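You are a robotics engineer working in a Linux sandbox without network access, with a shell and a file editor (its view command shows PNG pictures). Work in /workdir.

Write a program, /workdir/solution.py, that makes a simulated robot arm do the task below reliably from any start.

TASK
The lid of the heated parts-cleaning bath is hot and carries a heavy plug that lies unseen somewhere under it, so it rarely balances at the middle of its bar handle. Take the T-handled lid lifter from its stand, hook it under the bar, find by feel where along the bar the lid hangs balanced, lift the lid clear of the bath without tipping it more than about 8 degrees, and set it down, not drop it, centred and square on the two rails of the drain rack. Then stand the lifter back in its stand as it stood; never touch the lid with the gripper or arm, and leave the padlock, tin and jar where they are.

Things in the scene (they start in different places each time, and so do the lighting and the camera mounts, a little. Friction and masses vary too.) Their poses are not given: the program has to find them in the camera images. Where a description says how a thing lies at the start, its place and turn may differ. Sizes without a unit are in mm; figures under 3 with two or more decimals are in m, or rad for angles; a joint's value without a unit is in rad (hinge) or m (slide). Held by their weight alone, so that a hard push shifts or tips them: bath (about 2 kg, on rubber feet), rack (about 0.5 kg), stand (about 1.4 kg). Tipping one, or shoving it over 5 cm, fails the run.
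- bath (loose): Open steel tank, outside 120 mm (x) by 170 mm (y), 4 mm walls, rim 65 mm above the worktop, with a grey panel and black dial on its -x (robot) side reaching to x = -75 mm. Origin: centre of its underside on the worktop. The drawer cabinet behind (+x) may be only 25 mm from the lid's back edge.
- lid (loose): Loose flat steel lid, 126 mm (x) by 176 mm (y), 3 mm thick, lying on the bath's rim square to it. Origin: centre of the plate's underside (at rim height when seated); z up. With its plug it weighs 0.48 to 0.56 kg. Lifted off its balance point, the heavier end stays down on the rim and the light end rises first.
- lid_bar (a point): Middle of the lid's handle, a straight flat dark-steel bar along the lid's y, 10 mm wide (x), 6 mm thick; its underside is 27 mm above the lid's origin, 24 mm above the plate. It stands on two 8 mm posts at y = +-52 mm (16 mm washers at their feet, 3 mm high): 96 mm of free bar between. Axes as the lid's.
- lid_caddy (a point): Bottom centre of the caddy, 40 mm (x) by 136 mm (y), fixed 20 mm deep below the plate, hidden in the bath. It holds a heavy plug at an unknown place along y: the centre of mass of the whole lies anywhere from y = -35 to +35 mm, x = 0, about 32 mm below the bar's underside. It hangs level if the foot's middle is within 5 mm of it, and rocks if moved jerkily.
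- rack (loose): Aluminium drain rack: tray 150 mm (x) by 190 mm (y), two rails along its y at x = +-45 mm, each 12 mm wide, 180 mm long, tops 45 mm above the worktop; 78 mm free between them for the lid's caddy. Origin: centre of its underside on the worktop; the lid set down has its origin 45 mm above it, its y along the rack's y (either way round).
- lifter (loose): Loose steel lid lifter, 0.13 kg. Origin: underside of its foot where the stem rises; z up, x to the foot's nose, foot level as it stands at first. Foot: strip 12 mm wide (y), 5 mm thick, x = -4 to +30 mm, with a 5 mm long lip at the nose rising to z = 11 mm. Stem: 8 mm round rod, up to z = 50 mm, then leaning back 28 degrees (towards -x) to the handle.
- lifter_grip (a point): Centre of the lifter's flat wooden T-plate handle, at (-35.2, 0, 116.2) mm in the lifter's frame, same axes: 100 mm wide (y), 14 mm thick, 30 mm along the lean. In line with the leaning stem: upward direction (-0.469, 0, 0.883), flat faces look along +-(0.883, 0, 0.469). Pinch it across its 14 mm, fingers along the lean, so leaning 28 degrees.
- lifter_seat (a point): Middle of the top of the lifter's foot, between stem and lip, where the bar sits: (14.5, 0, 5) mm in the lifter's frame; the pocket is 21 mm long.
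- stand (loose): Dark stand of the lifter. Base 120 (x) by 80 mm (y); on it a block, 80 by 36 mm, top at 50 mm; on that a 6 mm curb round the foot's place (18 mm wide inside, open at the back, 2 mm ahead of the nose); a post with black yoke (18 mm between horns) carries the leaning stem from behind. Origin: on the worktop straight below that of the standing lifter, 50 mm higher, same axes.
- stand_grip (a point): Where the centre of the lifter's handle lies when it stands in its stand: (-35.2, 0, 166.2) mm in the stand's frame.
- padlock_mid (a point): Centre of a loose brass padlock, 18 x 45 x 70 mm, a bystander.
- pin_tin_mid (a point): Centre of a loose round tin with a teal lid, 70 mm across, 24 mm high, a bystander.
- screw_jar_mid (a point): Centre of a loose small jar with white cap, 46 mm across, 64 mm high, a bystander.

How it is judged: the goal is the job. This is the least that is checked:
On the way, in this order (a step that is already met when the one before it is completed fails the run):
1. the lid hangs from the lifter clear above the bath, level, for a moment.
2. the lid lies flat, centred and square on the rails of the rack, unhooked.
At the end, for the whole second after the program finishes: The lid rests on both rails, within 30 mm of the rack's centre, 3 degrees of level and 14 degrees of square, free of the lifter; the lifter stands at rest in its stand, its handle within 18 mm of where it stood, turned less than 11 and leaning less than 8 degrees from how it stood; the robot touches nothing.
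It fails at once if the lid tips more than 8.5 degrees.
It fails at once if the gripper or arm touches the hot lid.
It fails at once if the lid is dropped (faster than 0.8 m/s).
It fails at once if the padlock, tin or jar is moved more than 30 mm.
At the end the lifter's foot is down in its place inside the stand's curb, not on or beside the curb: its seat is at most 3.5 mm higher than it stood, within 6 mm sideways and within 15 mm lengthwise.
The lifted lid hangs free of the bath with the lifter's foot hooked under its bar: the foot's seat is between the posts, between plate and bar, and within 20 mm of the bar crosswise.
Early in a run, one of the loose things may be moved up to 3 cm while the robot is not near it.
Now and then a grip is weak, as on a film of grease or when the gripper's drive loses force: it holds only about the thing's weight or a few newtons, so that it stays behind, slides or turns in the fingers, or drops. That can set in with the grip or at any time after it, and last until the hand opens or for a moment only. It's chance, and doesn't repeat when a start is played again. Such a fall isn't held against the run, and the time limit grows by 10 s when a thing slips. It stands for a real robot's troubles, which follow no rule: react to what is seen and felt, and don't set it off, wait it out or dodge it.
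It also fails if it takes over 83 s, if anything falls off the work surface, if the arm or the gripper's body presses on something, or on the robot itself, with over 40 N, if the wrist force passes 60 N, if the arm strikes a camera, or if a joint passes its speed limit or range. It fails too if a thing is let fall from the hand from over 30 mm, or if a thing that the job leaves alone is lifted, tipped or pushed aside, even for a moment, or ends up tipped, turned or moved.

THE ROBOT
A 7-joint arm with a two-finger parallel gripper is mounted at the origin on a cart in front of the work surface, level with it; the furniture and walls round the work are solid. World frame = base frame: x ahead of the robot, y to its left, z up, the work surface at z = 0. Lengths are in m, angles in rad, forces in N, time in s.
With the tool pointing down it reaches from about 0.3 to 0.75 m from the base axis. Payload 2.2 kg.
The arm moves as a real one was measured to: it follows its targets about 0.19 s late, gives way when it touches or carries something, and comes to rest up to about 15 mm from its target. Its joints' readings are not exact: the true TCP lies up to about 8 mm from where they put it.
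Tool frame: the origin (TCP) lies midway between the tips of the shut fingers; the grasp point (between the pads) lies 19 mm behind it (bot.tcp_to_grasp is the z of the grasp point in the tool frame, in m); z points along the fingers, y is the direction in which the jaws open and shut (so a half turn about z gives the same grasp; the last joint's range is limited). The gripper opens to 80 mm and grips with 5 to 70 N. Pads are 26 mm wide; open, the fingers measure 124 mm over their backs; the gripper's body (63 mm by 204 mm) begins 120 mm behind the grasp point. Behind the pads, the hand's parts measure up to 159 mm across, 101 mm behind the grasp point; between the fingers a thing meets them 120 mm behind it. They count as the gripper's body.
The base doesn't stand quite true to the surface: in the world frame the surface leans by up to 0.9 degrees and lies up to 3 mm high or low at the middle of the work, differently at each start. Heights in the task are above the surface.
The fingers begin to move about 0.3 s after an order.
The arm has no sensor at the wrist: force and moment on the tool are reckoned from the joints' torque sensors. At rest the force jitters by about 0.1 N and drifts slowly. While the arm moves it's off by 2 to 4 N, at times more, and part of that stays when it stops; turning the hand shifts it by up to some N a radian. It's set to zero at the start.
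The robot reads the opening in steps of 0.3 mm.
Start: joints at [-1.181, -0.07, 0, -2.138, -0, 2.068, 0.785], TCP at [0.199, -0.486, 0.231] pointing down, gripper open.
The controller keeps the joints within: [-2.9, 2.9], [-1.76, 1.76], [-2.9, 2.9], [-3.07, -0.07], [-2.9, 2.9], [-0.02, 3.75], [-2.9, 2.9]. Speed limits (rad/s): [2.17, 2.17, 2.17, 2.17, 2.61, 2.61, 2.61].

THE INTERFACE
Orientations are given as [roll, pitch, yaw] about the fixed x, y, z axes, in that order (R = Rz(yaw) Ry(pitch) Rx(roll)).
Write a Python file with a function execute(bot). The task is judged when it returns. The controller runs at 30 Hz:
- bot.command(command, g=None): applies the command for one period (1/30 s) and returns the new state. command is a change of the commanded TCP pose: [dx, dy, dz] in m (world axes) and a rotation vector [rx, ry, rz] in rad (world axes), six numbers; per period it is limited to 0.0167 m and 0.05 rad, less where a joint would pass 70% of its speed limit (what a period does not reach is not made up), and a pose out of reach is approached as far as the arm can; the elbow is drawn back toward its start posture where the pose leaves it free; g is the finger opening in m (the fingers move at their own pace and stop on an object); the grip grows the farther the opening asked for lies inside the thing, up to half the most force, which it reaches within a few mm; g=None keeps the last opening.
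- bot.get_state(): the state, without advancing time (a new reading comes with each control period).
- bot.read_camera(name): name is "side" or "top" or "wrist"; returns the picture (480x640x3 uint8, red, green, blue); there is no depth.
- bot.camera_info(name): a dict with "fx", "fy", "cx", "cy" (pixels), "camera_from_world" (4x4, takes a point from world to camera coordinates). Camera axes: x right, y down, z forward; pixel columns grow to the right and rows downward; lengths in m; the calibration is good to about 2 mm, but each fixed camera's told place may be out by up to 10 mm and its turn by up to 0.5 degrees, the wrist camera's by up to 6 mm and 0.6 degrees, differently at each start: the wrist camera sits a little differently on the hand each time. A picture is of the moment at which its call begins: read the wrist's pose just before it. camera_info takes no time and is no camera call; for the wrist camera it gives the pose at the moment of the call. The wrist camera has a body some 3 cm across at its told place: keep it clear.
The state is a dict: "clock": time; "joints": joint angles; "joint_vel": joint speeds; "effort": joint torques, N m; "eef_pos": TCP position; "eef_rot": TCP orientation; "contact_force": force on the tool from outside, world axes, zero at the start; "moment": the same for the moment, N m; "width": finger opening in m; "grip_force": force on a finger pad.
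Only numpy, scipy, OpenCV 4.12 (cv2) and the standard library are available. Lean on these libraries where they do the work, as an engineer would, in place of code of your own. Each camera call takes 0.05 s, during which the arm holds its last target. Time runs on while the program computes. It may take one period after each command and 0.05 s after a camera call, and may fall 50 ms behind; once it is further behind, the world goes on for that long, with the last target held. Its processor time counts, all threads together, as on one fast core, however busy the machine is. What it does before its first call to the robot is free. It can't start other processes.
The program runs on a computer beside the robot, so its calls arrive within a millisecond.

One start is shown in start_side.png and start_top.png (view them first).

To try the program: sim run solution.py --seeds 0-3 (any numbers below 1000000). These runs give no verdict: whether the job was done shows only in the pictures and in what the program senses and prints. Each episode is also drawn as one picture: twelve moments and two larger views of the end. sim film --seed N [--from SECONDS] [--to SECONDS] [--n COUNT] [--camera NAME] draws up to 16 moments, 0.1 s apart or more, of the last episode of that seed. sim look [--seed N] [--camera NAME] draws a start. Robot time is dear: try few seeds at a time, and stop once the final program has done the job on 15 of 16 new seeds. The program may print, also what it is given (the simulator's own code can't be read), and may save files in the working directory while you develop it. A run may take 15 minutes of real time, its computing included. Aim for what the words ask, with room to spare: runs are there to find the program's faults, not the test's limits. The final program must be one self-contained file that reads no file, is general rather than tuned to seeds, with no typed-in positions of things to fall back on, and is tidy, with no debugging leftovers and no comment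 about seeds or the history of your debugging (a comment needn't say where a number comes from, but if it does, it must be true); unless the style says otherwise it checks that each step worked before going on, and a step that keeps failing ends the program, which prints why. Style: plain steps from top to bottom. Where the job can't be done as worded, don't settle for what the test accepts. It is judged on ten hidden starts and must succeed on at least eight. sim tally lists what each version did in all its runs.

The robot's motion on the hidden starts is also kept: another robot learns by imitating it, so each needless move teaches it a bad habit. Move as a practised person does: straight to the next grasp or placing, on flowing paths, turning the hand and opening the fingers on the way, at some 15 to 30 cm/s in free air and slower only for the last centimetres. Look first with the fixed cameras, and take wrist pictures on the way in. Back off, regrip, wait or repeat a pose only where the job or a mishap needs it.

View /workdir/start_side.png

View /workdir/start_top.png

```bash
cd /workdir; ls -la; sim --help; sim run --help; sim look --help; sim film --help; nproc; python3 -c "import cv2,scipy,sys;print(cv2.__version__,scipy.__version__,sys.version)"; pip list 2>/dev/null
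```

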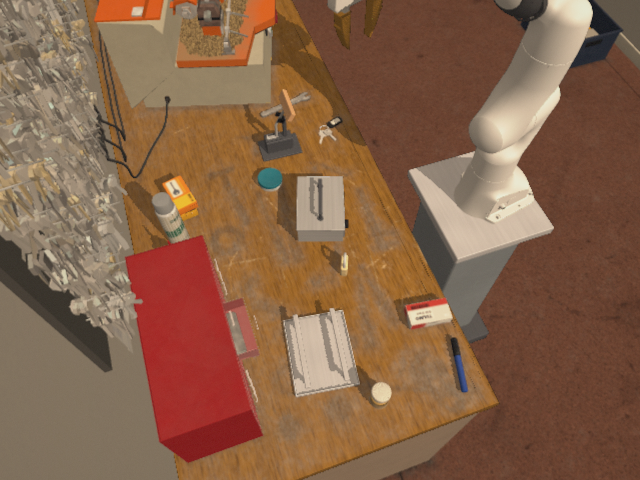

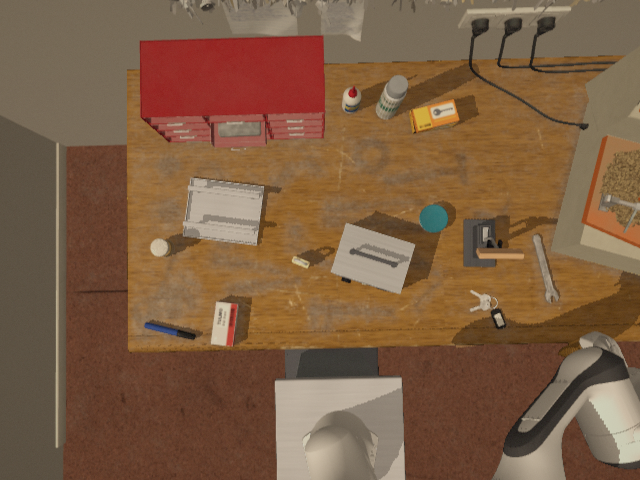

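```text
total 892
drwxr-xr-x  3 agent agent   4096 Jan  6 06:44 .
drwxr-xr-x 23 root  root    4096 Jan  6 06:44 ..
drwxr-xr-x  2 agent agent   4096 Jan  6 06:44 pics
-rw-r--r--  1 agent agent 459564 Jan  1  1970 start_side.png
-rw-r--r--  1 agent agent 435701 Jan  1  1970 start_top.png
usage: sim [-h] {run,look,film,tally} ...

positional arguments:
  {run,look,film,tally}

options:
  -h, --help            show this help message and exit
usage: sim run [-h] [--seeds SEEDS] [--film] program

positional arguments:
  program

options:
  -h, --help     show this help message and exit
  --seeds SEEDS
  --film
usage: sim look [-h] [--seed SEED] [--camera CAMERA]

options:
  -h, --help       show this help message and exit
  --seed SEED
  --camera CAMERA
usage: sim film [-h] [--seed SEED] [--from START] [--to STOP] [--n N]
                [--camera CAMERA]

options:
  -h, --help       show this help message and exit
  --seed SEED
  --from START
  --to STOP
  --n N
  --camera CAMERA
4
4.12.0 1.16.1 3.13.15 (main, Aug  5 2026, 12:25:43) [GCC 15.3.0]
```

```bash
cd /workdir; for s in 1 2 3; do sim look --seed $s; done; sim look --seed 1 --camera wrist; ls pics; sim tally; pip list; python3 -c "import matplotlib"
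```

```text
picture: /workdir/pics/look_1.png
picture: /workdir/pics/look_2.png
picture: /workdir/pics/look_3.png
picture: /workdir/pics/look_4.png
look_1.png
look_2.png
look_3.png
look_4.png
no runs yet
bash: pip: command not found
Traceback (most recent call last):
  File "<string>", line 1, in <module>
    import matplotlib
ModuleNotFoundError: No module named 'matplotlib'
```

View /workdir/pics/look_1.png

View /workdir/pics/look_2.png

View /workdir/pics/look_3.png

View /workdir/pics/look_4.png

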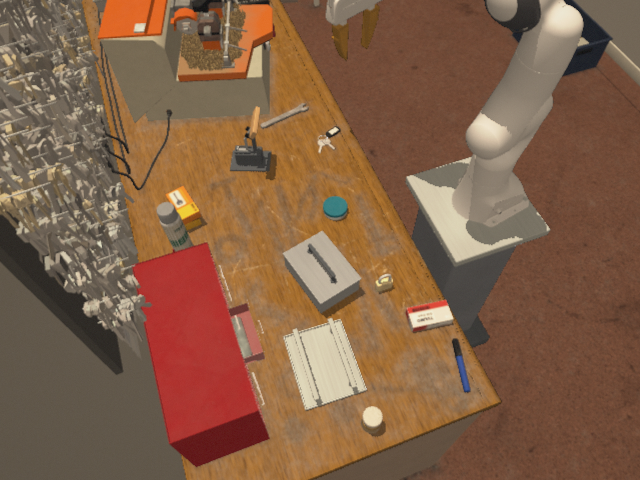

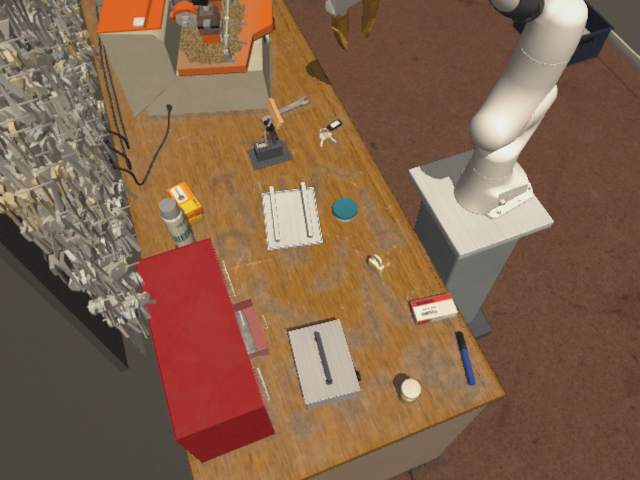

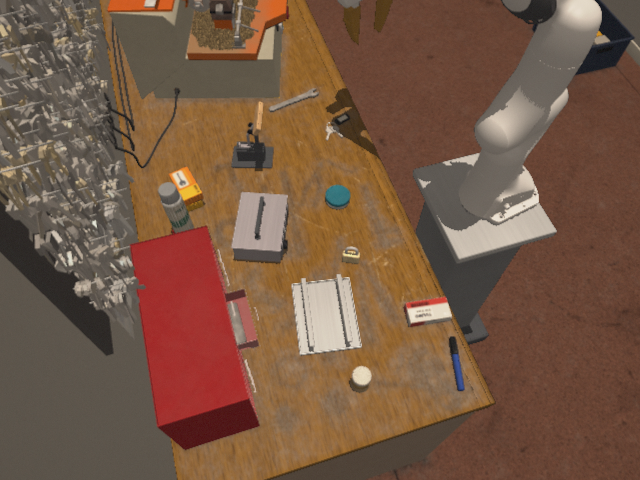

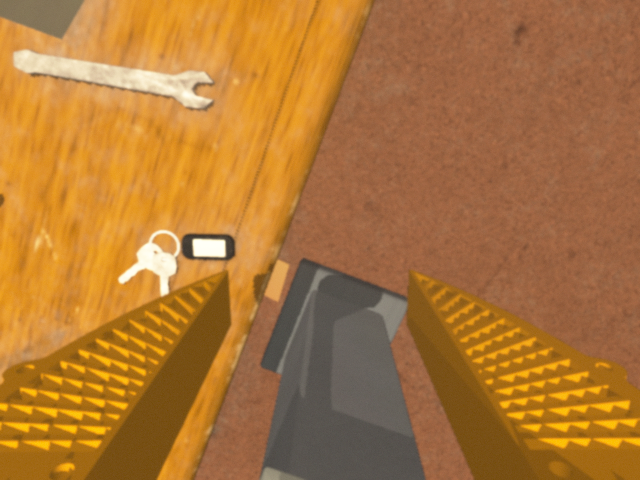

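```bash
cd /workdir; mkdir -p dev data; cat > dev/cap.py <<'E'
import pickle,os,glob,numpy as np
def execute(bot):
    d={'state':bot.get_state(),'t2g':bot.tcp_to_grasp}
    for n in ('top','side','wrist'):
        d[n+'_info']=bot.camera_info(n); d[n]=bot.read_camera(n)
    import hashlib
    h=hashlib.md5(d['top'].tobytes()).hexdigest()[:6]
    pickle.dump(d,open(f'/workdir/data/start_{h}.pkl','wb'))
    print(h, [a for a in dir(bot) if not a.startswith('_')])
E
time sim run dev/cap.py --seeds 0-11; ls data; python3 - <<'E'
import pickle,glob,numpy as np
from scipy.spatial.transform import Rotation as R
np.set_printoptions(precision=4,suppress=True)
for i,f in enumerate(sorted(glob.glob('/workdir/data/start*'))[:4]):
    d=pickle.load(open(f,'rb'))
    s=d['state']
    if i==0: print(s,d['t2g'])
    T=np.eye(4);T[:3,:3]=R.from_euler('xyz',s['eef_rot']).as_matrix();T[:3,3]=s['eef_pos']
    for n in ('top','side','wrist'):
        c=d[n+'_info'];W=np.linalg.inv(c['camera_from_world'])
        print(n,{k:v for k,v in c.items() if k!='camera_from_world'},W[:3,3],W[:3,2])
    print(np.linalg.inv(T)@W)
E
```

```text
seed 0: ran (1.62 s, 0.17 s of it while the program computed)
  peaks (forces smoothed over 0.04 s; joint_speed as a share of its limit): {'wrist_N': 0.06, 'joint_speed': 0.0}
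  printed:
    51df97 ['IKError', 'camera_info', 'command', 'get_state', 'read_camera', 'tcp_to_grasp']
seed 1: ran (1.54 s, 0.09 s of it while the program computed)
  peaks (forces smoothed over 0.04 s; joint_speed as a share of its limit): {'wrist_N': 0.07, 'joint_speed': 0.0}
  printed:
    0697ea ['IKError', 'camera_info', 'command', 'get_state', 'read_camera', 'tcp_to_grasp']
seed 2: ran (1.45 s)
  peaks (forces smoothed over 0.04 s; joint_speed as a share of its limit): {'wrist_N': 0.06, 'joint_speed': 0.0}
  printed:
    d3efe2 ['IKError', 'camera_info', 'command', 'get_state', 'read_camera', 'tcp_to_grasp']
seed 3: ran (1.45 s)
  peaks (forces smoothed over 0.04 s; joint_speed as a share of its limit): {'wrist_N': 0.07, 'joint_speed': 0.0}
  printed:
    5dbb6c ['IKError', 'camera_info', 'command', 'get_state', 'read_camera', 'tcp_to_grasp']
seed 4: ran (1.45 s)
  peaks (forces smoothed over 0.04 s; joint_speed as a share of its limit): {'wrist_N': 0.05, 'joint_speed': 0.0}
  printed:
    ffdd74 ['IKError', 'camera_info', 'command', 'get_state', 'read_camera', 'tcp_to_grasp']
seed 5: ran (1.45 s)
  peaks (forces smoothed over 0.04 s; joint_speed as a share of its limit): {'wrist_N': 0.1, 'joint_speed': 0.0}
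  printed:
    20990f ['IKError', 'camera_info', 'command', 'get_state', 'read_camera', 'tcp_to_grasp']
seed 6: ran (1.45 s)
  peaks (forces smoothed over 0.04 s; joint_speed as a share of its limit): {'wrist_N': 0.05, 'joint_speed': 0.0}
  printed:
    e2a45b ['IKError', 'camera_info', 'command', 'get_state', 'read_camera', 'tcp_to_grasp']
seed 7: ran (1.45 s)
  peaks (forces smoothed over 0.04 s; joint_speed as a share of its limit): {'wrist_N': 0.05, 'joint_speed': 0.0}
  printed:
    434b95 ['IKError', 'camera_info', 'command', 'get_state', 'read_camera', 'tcp_to_grasp']
seed 8: ran (1.52 s, 0.07 s of it while the program computed)
  peaks (forces smoothed over 0.04 s; joint_speed as a share of its limit): {'wrist_N': 0.09, 'joint_speed': 0.0}
  printed:
    708540 ['IKError', 'camera_info', 'command', 'get_state', 'read_camera', 'tcp_to_grasp']
seed 9: ran (1.45 s)
  peaks (forces smoothed over 0.04 s; joint_speed as a share of its limit): {'wrist_N': 0.06, 'joint_speed': 0.0}
  printed:
    b8e318 ['IKError', 'camera_info', 'command', 'get_state', 'read_camera', 'tcp_to_grasp']
seed 10: ran (1.59 s, 0.14 s of it while the program computed)
  peaks (forces smoothed over 0.04 s; joint_speed as a share of its limit): {'wrist_N': 0.08, 'joint_speed': 0.0}
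  printed:
    7c0f5c ['IKError', 'camera_info', 'command', 'get_state', 'read_camera', 'tcp_to_grasp']
seed 11: ran (1.45 s)
  peaks (forces smoothed over 0.04 s; joint_speed as a share of its limit): {'wrist_N': 0.05, 'joint_speed': 0.0}
  printed:
    aaf2fa ['IKError', 'camera_info', 'command', 'get_state', 'read_camera', 'tcp_to_grasp']
12 run
start_0697ea.pkl
start_20990f.pkl
start_434b95.pkl
start_51df97.pkl
start_5dbb6c.pkl
start_708540.pkl
start_7c0f5c.pkl
start_aaf2fa.pkl
start_b8e318.pkl
start_d3efe2.pkl
start_e2a45b.pkl
start_ffdd74.pkl
{'clock': 0.0, 'joints': array([-1.181 , -0.0705,  0.    , -2.1394,  0.    ,  2.0678,  0.785 ]), 'joint_vel': array([-0.0007, -0.0001,  0.0013,  0.0006,  0.0009,  0.0008,  0.0004]), 'effort': array([  0.3285, -27.7131,   0.3044,  22.8159,   0.5744,   2.4353,
        -0.0038]), 'eef_pos': array([ 0.1993, -0.4851,  0.2306]), 'eef_rot': array([-3.1416,  0.0012, -1.181 ]), 'contact_force': array([0., 0., 0.]), 'moment': array([ 0.0044, -0.0102,  0.003 ]), 'grip_force': 0.0, 'width': 0.08043099999999999} -0.0189
top {'fx': 565.3553356811725, 'fy': 565.3553356811725, 'cx': 308.41889738406235, 'cy': 235.91765415837463} [0.4343 0.0606 1.4262] [ 0.0284 -0.0048 -0.9996]
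side {'fx': 535.2701825683073, 'fy': 535.2701825683073, 'cx': 323.21418286016103, 'cy': 239.82553615167322} [0.7544 0.7151 1.2496] [-0.199  -0.5054 -0.8397]
wrist {'fx': 433.42453858108405, 'fy': 433.42453858108405, 'cx': 324.0171855408015, 'cy': 237.24364135031396} [ 0.2274 -0.5495  0.4153] [-0.0904  0.22   -0.9713]
[[ 0.0003 -0.9716 -0.2367  0.07  ]
 [ 1.      0.0003  0.     -0.0016]
 [ 0.0001 -0.2367  0.9716 -0.1847]
 [ 0.      0.      0.      1.    ]]
top {'fx': 565.3553356811725, 'fy': 565.3553356811725, 'cx': 308.41889738406235, 'cy': 235.91765415837463} [0.3957 0.0378 1.4507] [ 0.0738  0.0087 -0.9972]
side {'fx': 535.2701825683073, 'fy': 535.2701825683073, 'cx': 323.21418286016103, 'cy': 239.82553615167322} [0.7479 0.6874 1.2489] [-0.1961 -0.4712 -0.86  ]
wrist {'fx': 433.42453858108405, 'fy': 433.42453858108405, 'cx': 324.0171855408015, 'cy': 237.24364135031396} [ 0.2274 -0.5495  0.4153] [-0.0904  0.22   -0.9713]
[[ 0.0003 -0.9716 -0.2367  0.07  ]
 [ 1.      0.0003  0.     -0.0016]
 [ 0.0001 -0.2367  0.9716 -0.1847]
 [ 0.      0.      0.      1.    ]]
top {'fx': 565.3553356811725, 'fy': 565.3553356811725, 'cx': 308.41889738406235, 'cy': 235.91765415837463} [0.4069 0.0489 1.4242] [ 0.0575 -0.0152 -0.9982]
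side {'fx': 535.2701825683073, 'fy': 535.2701825683073, 'cx': 323.21418286016103, 'cy': 239.82553615167322} [0.7133 0.6777 1.2371] [-0.1714 -0.4886 -0.8555]
wrist {'fx': 433.42453858108405, 'fy': 433.42453858108405, 'cx': 324.0171855408015, 'cy': 237.24364135031396} [ 0.2274 -0.5495  0.4153] [-0.0904  0.22   -0.9713]
[[ 0.0003 -0.9716 -0.2367  0.07  ]
 [ 1.      0.0003  0.     -0.0016]
 [ 0.0001 -0.2367  0.9716 -0.1847]
 [ 0.      0.      0.      1.    ]]
top {'fx': 565.3553356811725, 'fy': 565.3553356811725, 'cx': 308.41889738406235, 'cy': 235.91765415837463} [0.4221 0.0566 1.436 ] [ 0.0647  0.0071 -0.9979]
side {'fx': 535.2701825683073, 'fy': 535.2701825683073, 'cx': 323.21418286016103, 'cy': 239.82553615167322} [0.7215 0.6992 1.2378] [-0.1808 -0.5014 -0.8461]
wrist {'fx': 433.42453858108405, 'fy': 433.42453858108405, 'cx': 324.0171855408015, 'cy': 237.24364135031396} [ 0.2274 -0.5495  0.4152] [-0.0904  0.22   -0.9713]
[[ 0.0003 -0.9716 -0.2367  0.07  ]
 [ 1.      0.0003  0.     -0.0016]
 [ 0.0001 -0.2367  0.9716 -0.1847]
 [ 0.      0.      0.      1.    ]]

real	1m9.470s
user	0m0.036s
sys	0m0.013s
```

```bash
cd /workdir; i=0; for h in 51df97 0697ea d3efe2 5dbb6c ffdd74 20990f e2a45b 434b95 708540 b8e318 7c0f5c aaf2fa; do mv data/start_$h.pkl data/s$i.pkl; i=$((i+1)); done
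cat > dev/ortho.py <<'E'
import pickle,cv2,numpy as np
tiles=[];w=[]
for i in range(12):
    d=pickle.load(open(f'data/s{i}.pkl','rb'))
    tiles.append(cv2.resize(d['top'][110:350,120:560,::-1],None,fx=1.4,fy=1.4,interpolation=cv2.INTER_CUBIC))
    w.append(cv2.resize(d['wrist'][:,:,::-1],None,fx=.6,fy=.6))
cv2.imwrite('pics/a.png',np.vstack([np.hstack(tiles[i:i+3]) for i in range(0,12,3)]))
cv2.imwrite('pics/b.png',np.vstack([np.hstack(w[i:i+4]) for i in range(0,12,4)]))
E
python3 dev/ortho.py
```

View /workdir/pics/a.png

View /workdir/pics/b.png

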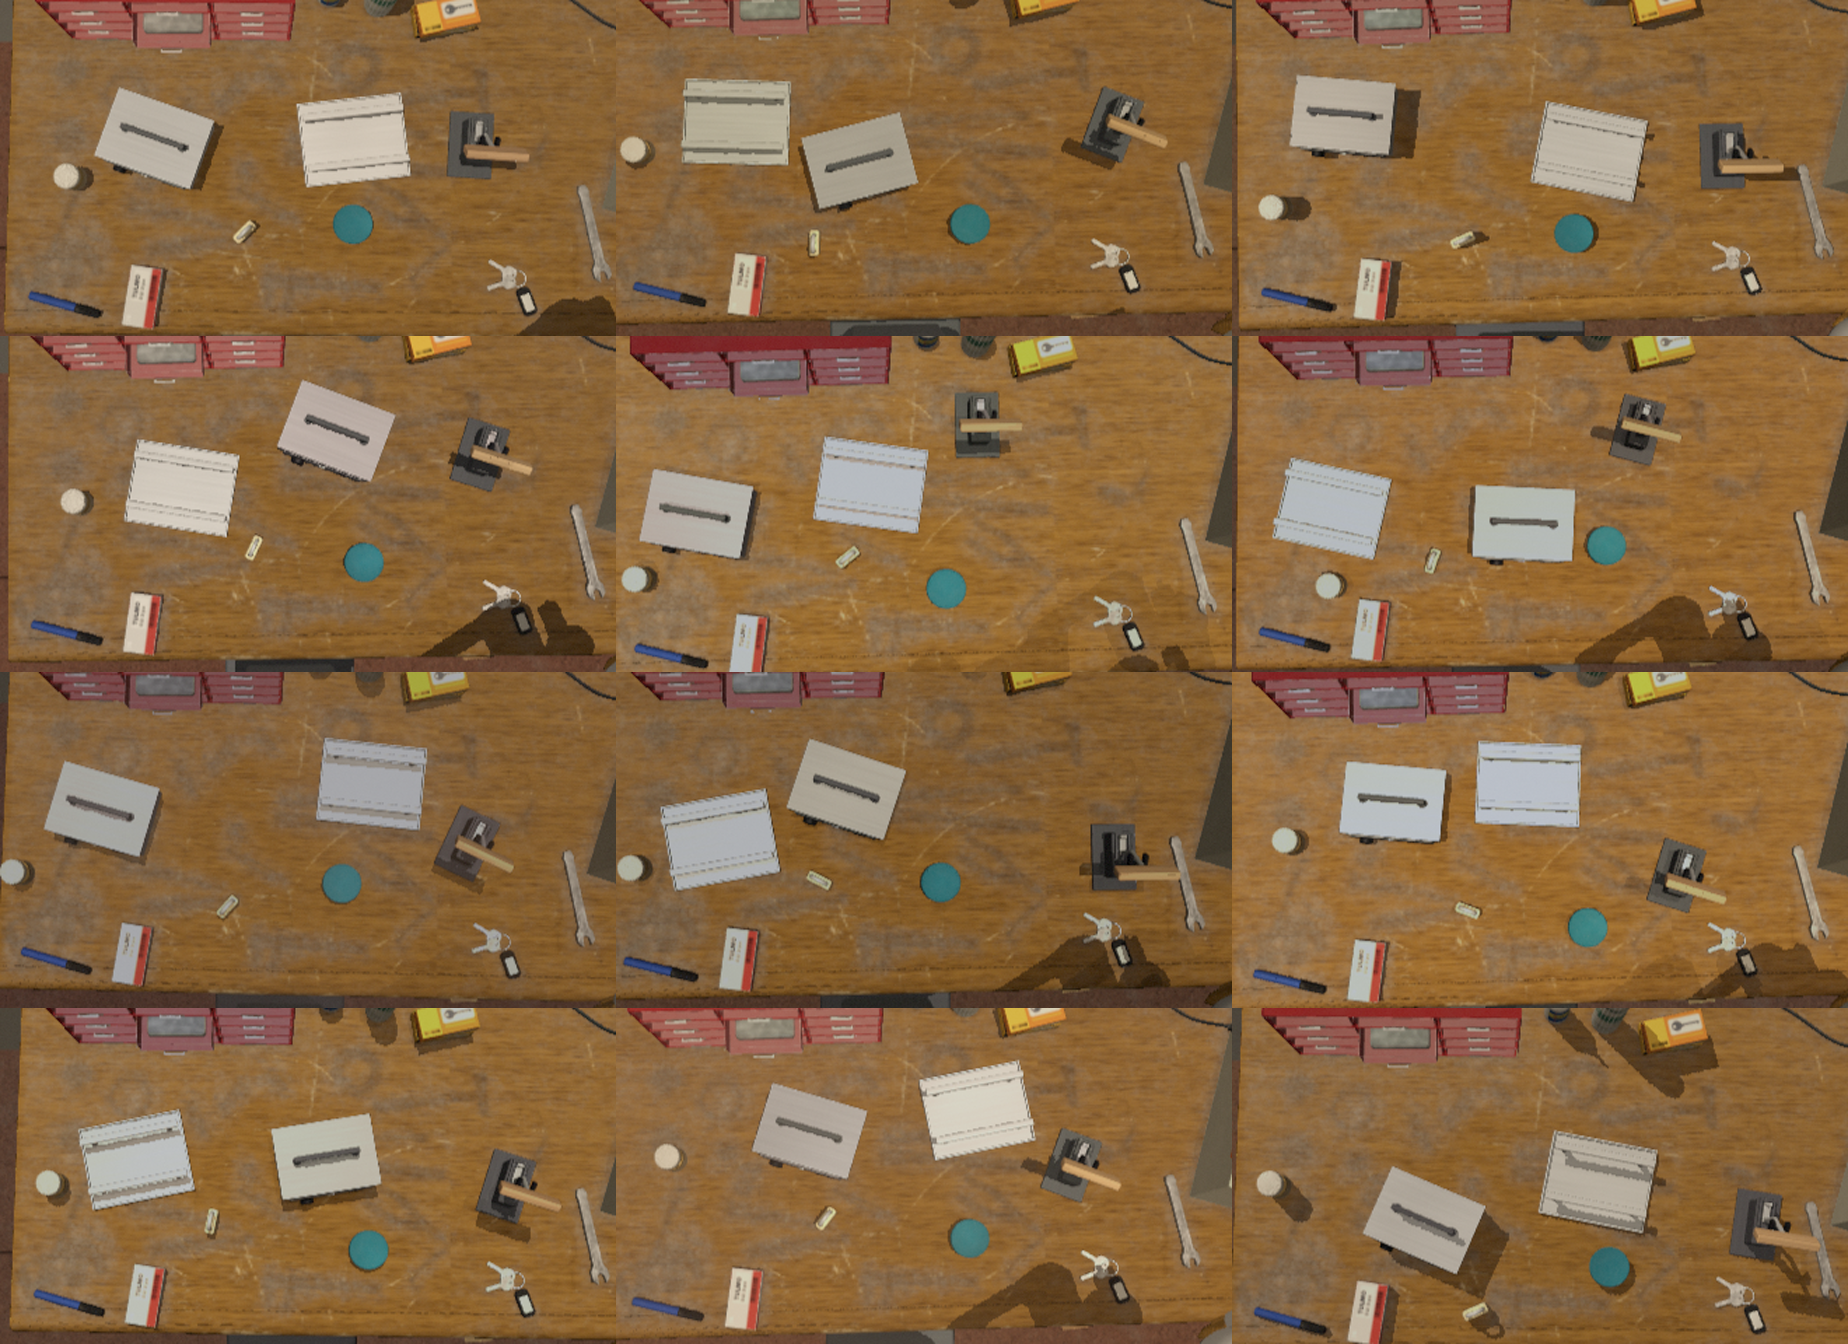

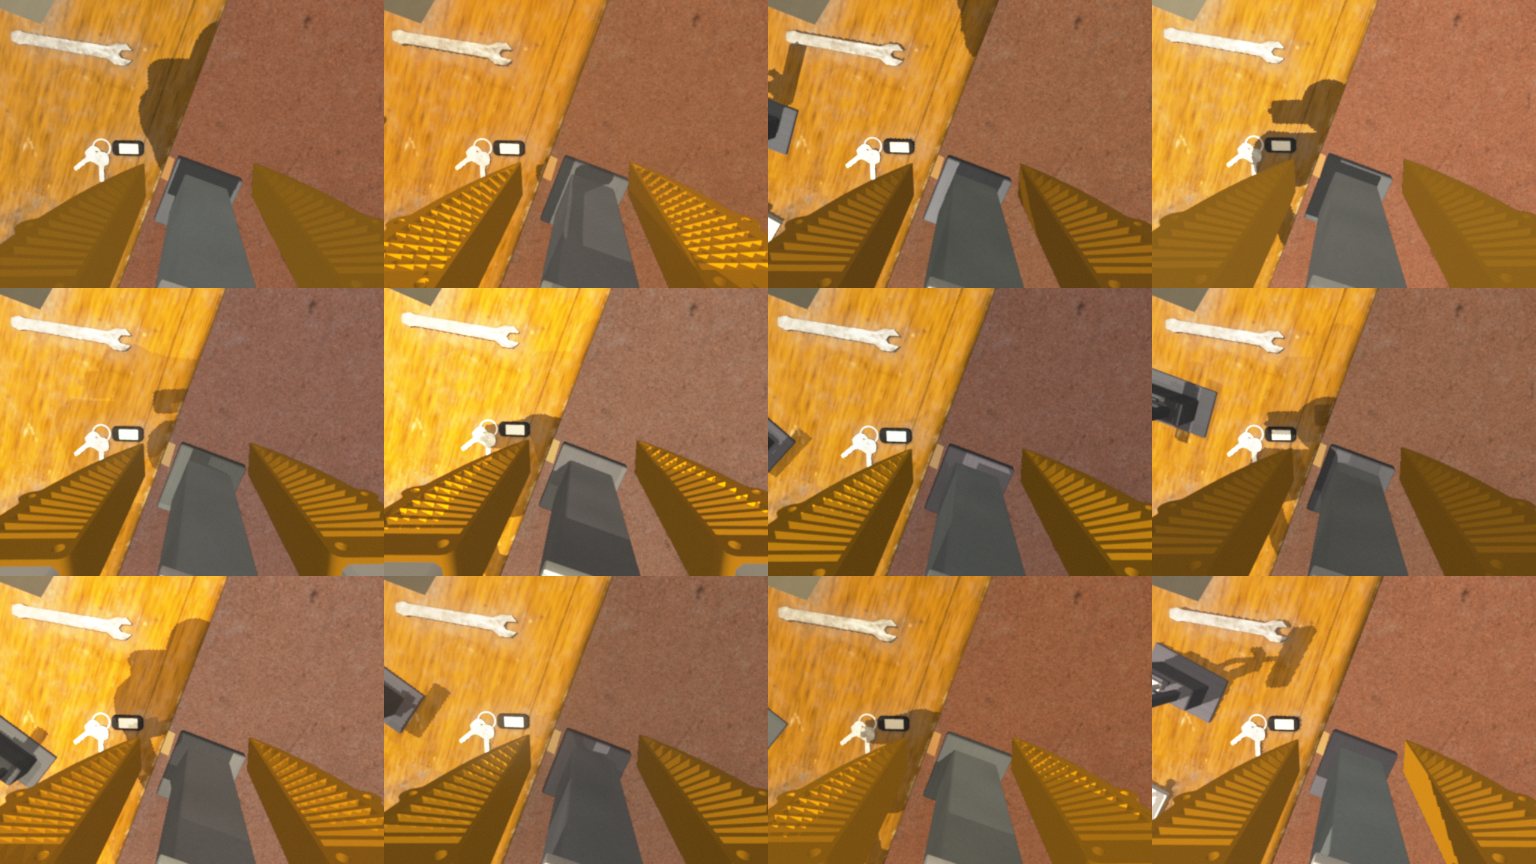

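```bash
cd /workdir; cat > dev/kin.py <<'E'
import numpy as np
from scipy.spatial.transform import Rotation as R
DH=[(0,.333,0),(0,0,-np.pi/2),(0,.316,np.pi/2),(.0825,0,np.pi/2),(-.0825,.384,-np.pi/2),(0,0,np.pi/2),(.088,0,np.pi/2)]
def fk(q,L=0.32,all=False):
    T=np.eye(4);Ts=[]
    for (a,d,al),t in zip(DH,q):
        c,s,ca,sa=np.cos(t),np.sin(t),np.cos(al),np.sin(al)
        T=T@np.array([[c,-s,0,a],[s*ca,c*ca,-sa,-d*sa],[s*sa,c*sa,ca,d*ca],[0,0,0,1]]);Ts.append(T)
    E=np.eye(4);E[:3,:3]=R.from_euler('z',-np.pi/4).as_matrix();E[2,3]=L
    return (T@E,Ts) if all else T@E
def jac(q,L):
    T,Ts=fk(q,L,True)
    return np.array([np.r_[np.cross(t[:3,2],T[:3,3]-t[:3,3]),t[:3,2]] for t in Ts]).T
q0=np.array([-1.181,-0.07,0,-2.138,0,2.068,0.785])
L=fk(q0,0)[2,3]-0.231
def go(q,G):
    for i in range(400):
        T=fk(q,L);e=np.r_[G[:3,3]-T[:3,3],R.from_matrix(G[:3,:3]@T[:3,:3].T).as_rotvec()]
        e*=min(1,0.05/max(1e-9,np.linalg.norm(e)));J=jac(q,L);P=np.linalg.pinv(J)
        q=q+P@e+0.05*(np.eye(7)-P@J)@(q0-q)
    return q
if __name__=='__main__':
    np.set_printoptions(precision=2,suppress=True);print(L,fk(q0,L))
    for sg in(1,-1):
      for x,y,yaw in[(.5,-.35,0),(.5,-.35,-.5),(.68,-.2,0),(.45,0,.3),(.45,0,-.35),(.5,.35,-.35),(.5,.35,.3),(.65,0,-.3)]:
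        z=np.array([.469,0,-.883]);xx=np.array([0,sg,0]);G=np.eye(4)
        Rz=R.from_euler('z',yaw).as_matrix();G[:3,:3]=Rz@np.c_[xx,np.cross(z,xx),z];G[:3,3]=[x,y,.19]+Rz@[-.04,0,0]
        H=G.copy();H[:3,:3]=R.from_euler('xyz',[np.pi,0,sg*.7]).as_matrix()
        print(sg,x,y,yaw,go(go(q0,H),G))
E
python3 dev/kin.py
cat > dev/g.py <<'E'
import pickle,cv2,numpy as np
t=[]
for i in (0,4,6,11):
    d=pickle.load(open(f'data/s{i}.pkl','rb'));im=d['top'][110:350,120:560].astype(np.float32)
    s=(im[...,0]-im[...,2])/(im[...,0]+im[...,2]+1)
    t.append(cv2.resize(np.hstack([np.clip(s*400+60,0,255),im.mean(2)]).astype(np.uint8),None,fx=1.6,fy=1.6))
cv2.imwrite('pics/a.png',np.vstack(t))
E
python3 dev/g.py
```

View /workdir/pics/a.png

```text
0.3123509318016918 [[ 0.38 -0.92 -0.    0.2 ]
 [-0.92 -0.38 -0.   -0.49]
 [ 0.    0.   -1.    0.23]
 [ 0.    0.    0.    1.  ]]
1 0.5 -0.35 0 [-0.82 -0.08  0.08 -2.4   0.67  2.59 -2.06]
1 0.5 -0.35 -0.5 [-0.53 -0.16 -0.1  -2.57  0.18  2.9  -1.07]
1 0.68 -0.2 0 [-1.58  0.39  1.25 -2.2  -0.44  2.76 -0.85]
1 0.45 0 0.3 [ 0.25 -0.77 -0.5  -3.01 -0.29  2.73 -1.04]
1 0.45 0 -0.35 [-0.03 -0.71  0.17 -3.   -0.27  2.72 -0.09]
1 0.5 0.35 -0.35 [-0.1   0.07  0.95 -2.21 -0.71  2.3   0.88]
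1 0.5 0.35 0.3 [-0.02 -0.19  0.69 -2.54 -0.21  2.84 -0.21]
1 0.65 0 -0.3 [-0.55 -0.04  0.59 -2.4  -0.42  2.8  -0.07]
-1 0.5 -0.35 0 [-0.95 -0.08  0.2  -2.4   0.68  2.59  1.07]
-1 0.5 -0.35 -0.5 [-1.01 -0.17  0.42 -2.56  0.41  2.87  1.9 ]
-1 0.68 -0.2 0 [-0.68  0.13  0.35 -2.21  0.32  2.78  1.75]
-1 0.45 0 0.3 [-0.44 -0.74  0.42 -2.95  0.89  2.56  1.31]
-1 0.45 0 -0.35 [-0.53 -0.91  0.88 -2.95  0.79  2.59  2.34]
-1 0.5 0.35 -0.35 [-0.85 -1.06  1.52 -2.19  0.83  2.24  2.98]
-1 0.5 0.35 0.3 [-0.62 -0.55  1.37 -2.49  0.79  2.72  2.22]
-1 0.65 0 -0.3 [-0.72 -0.05  0.76 -2.4  -0.4   2.81  3.05]
```

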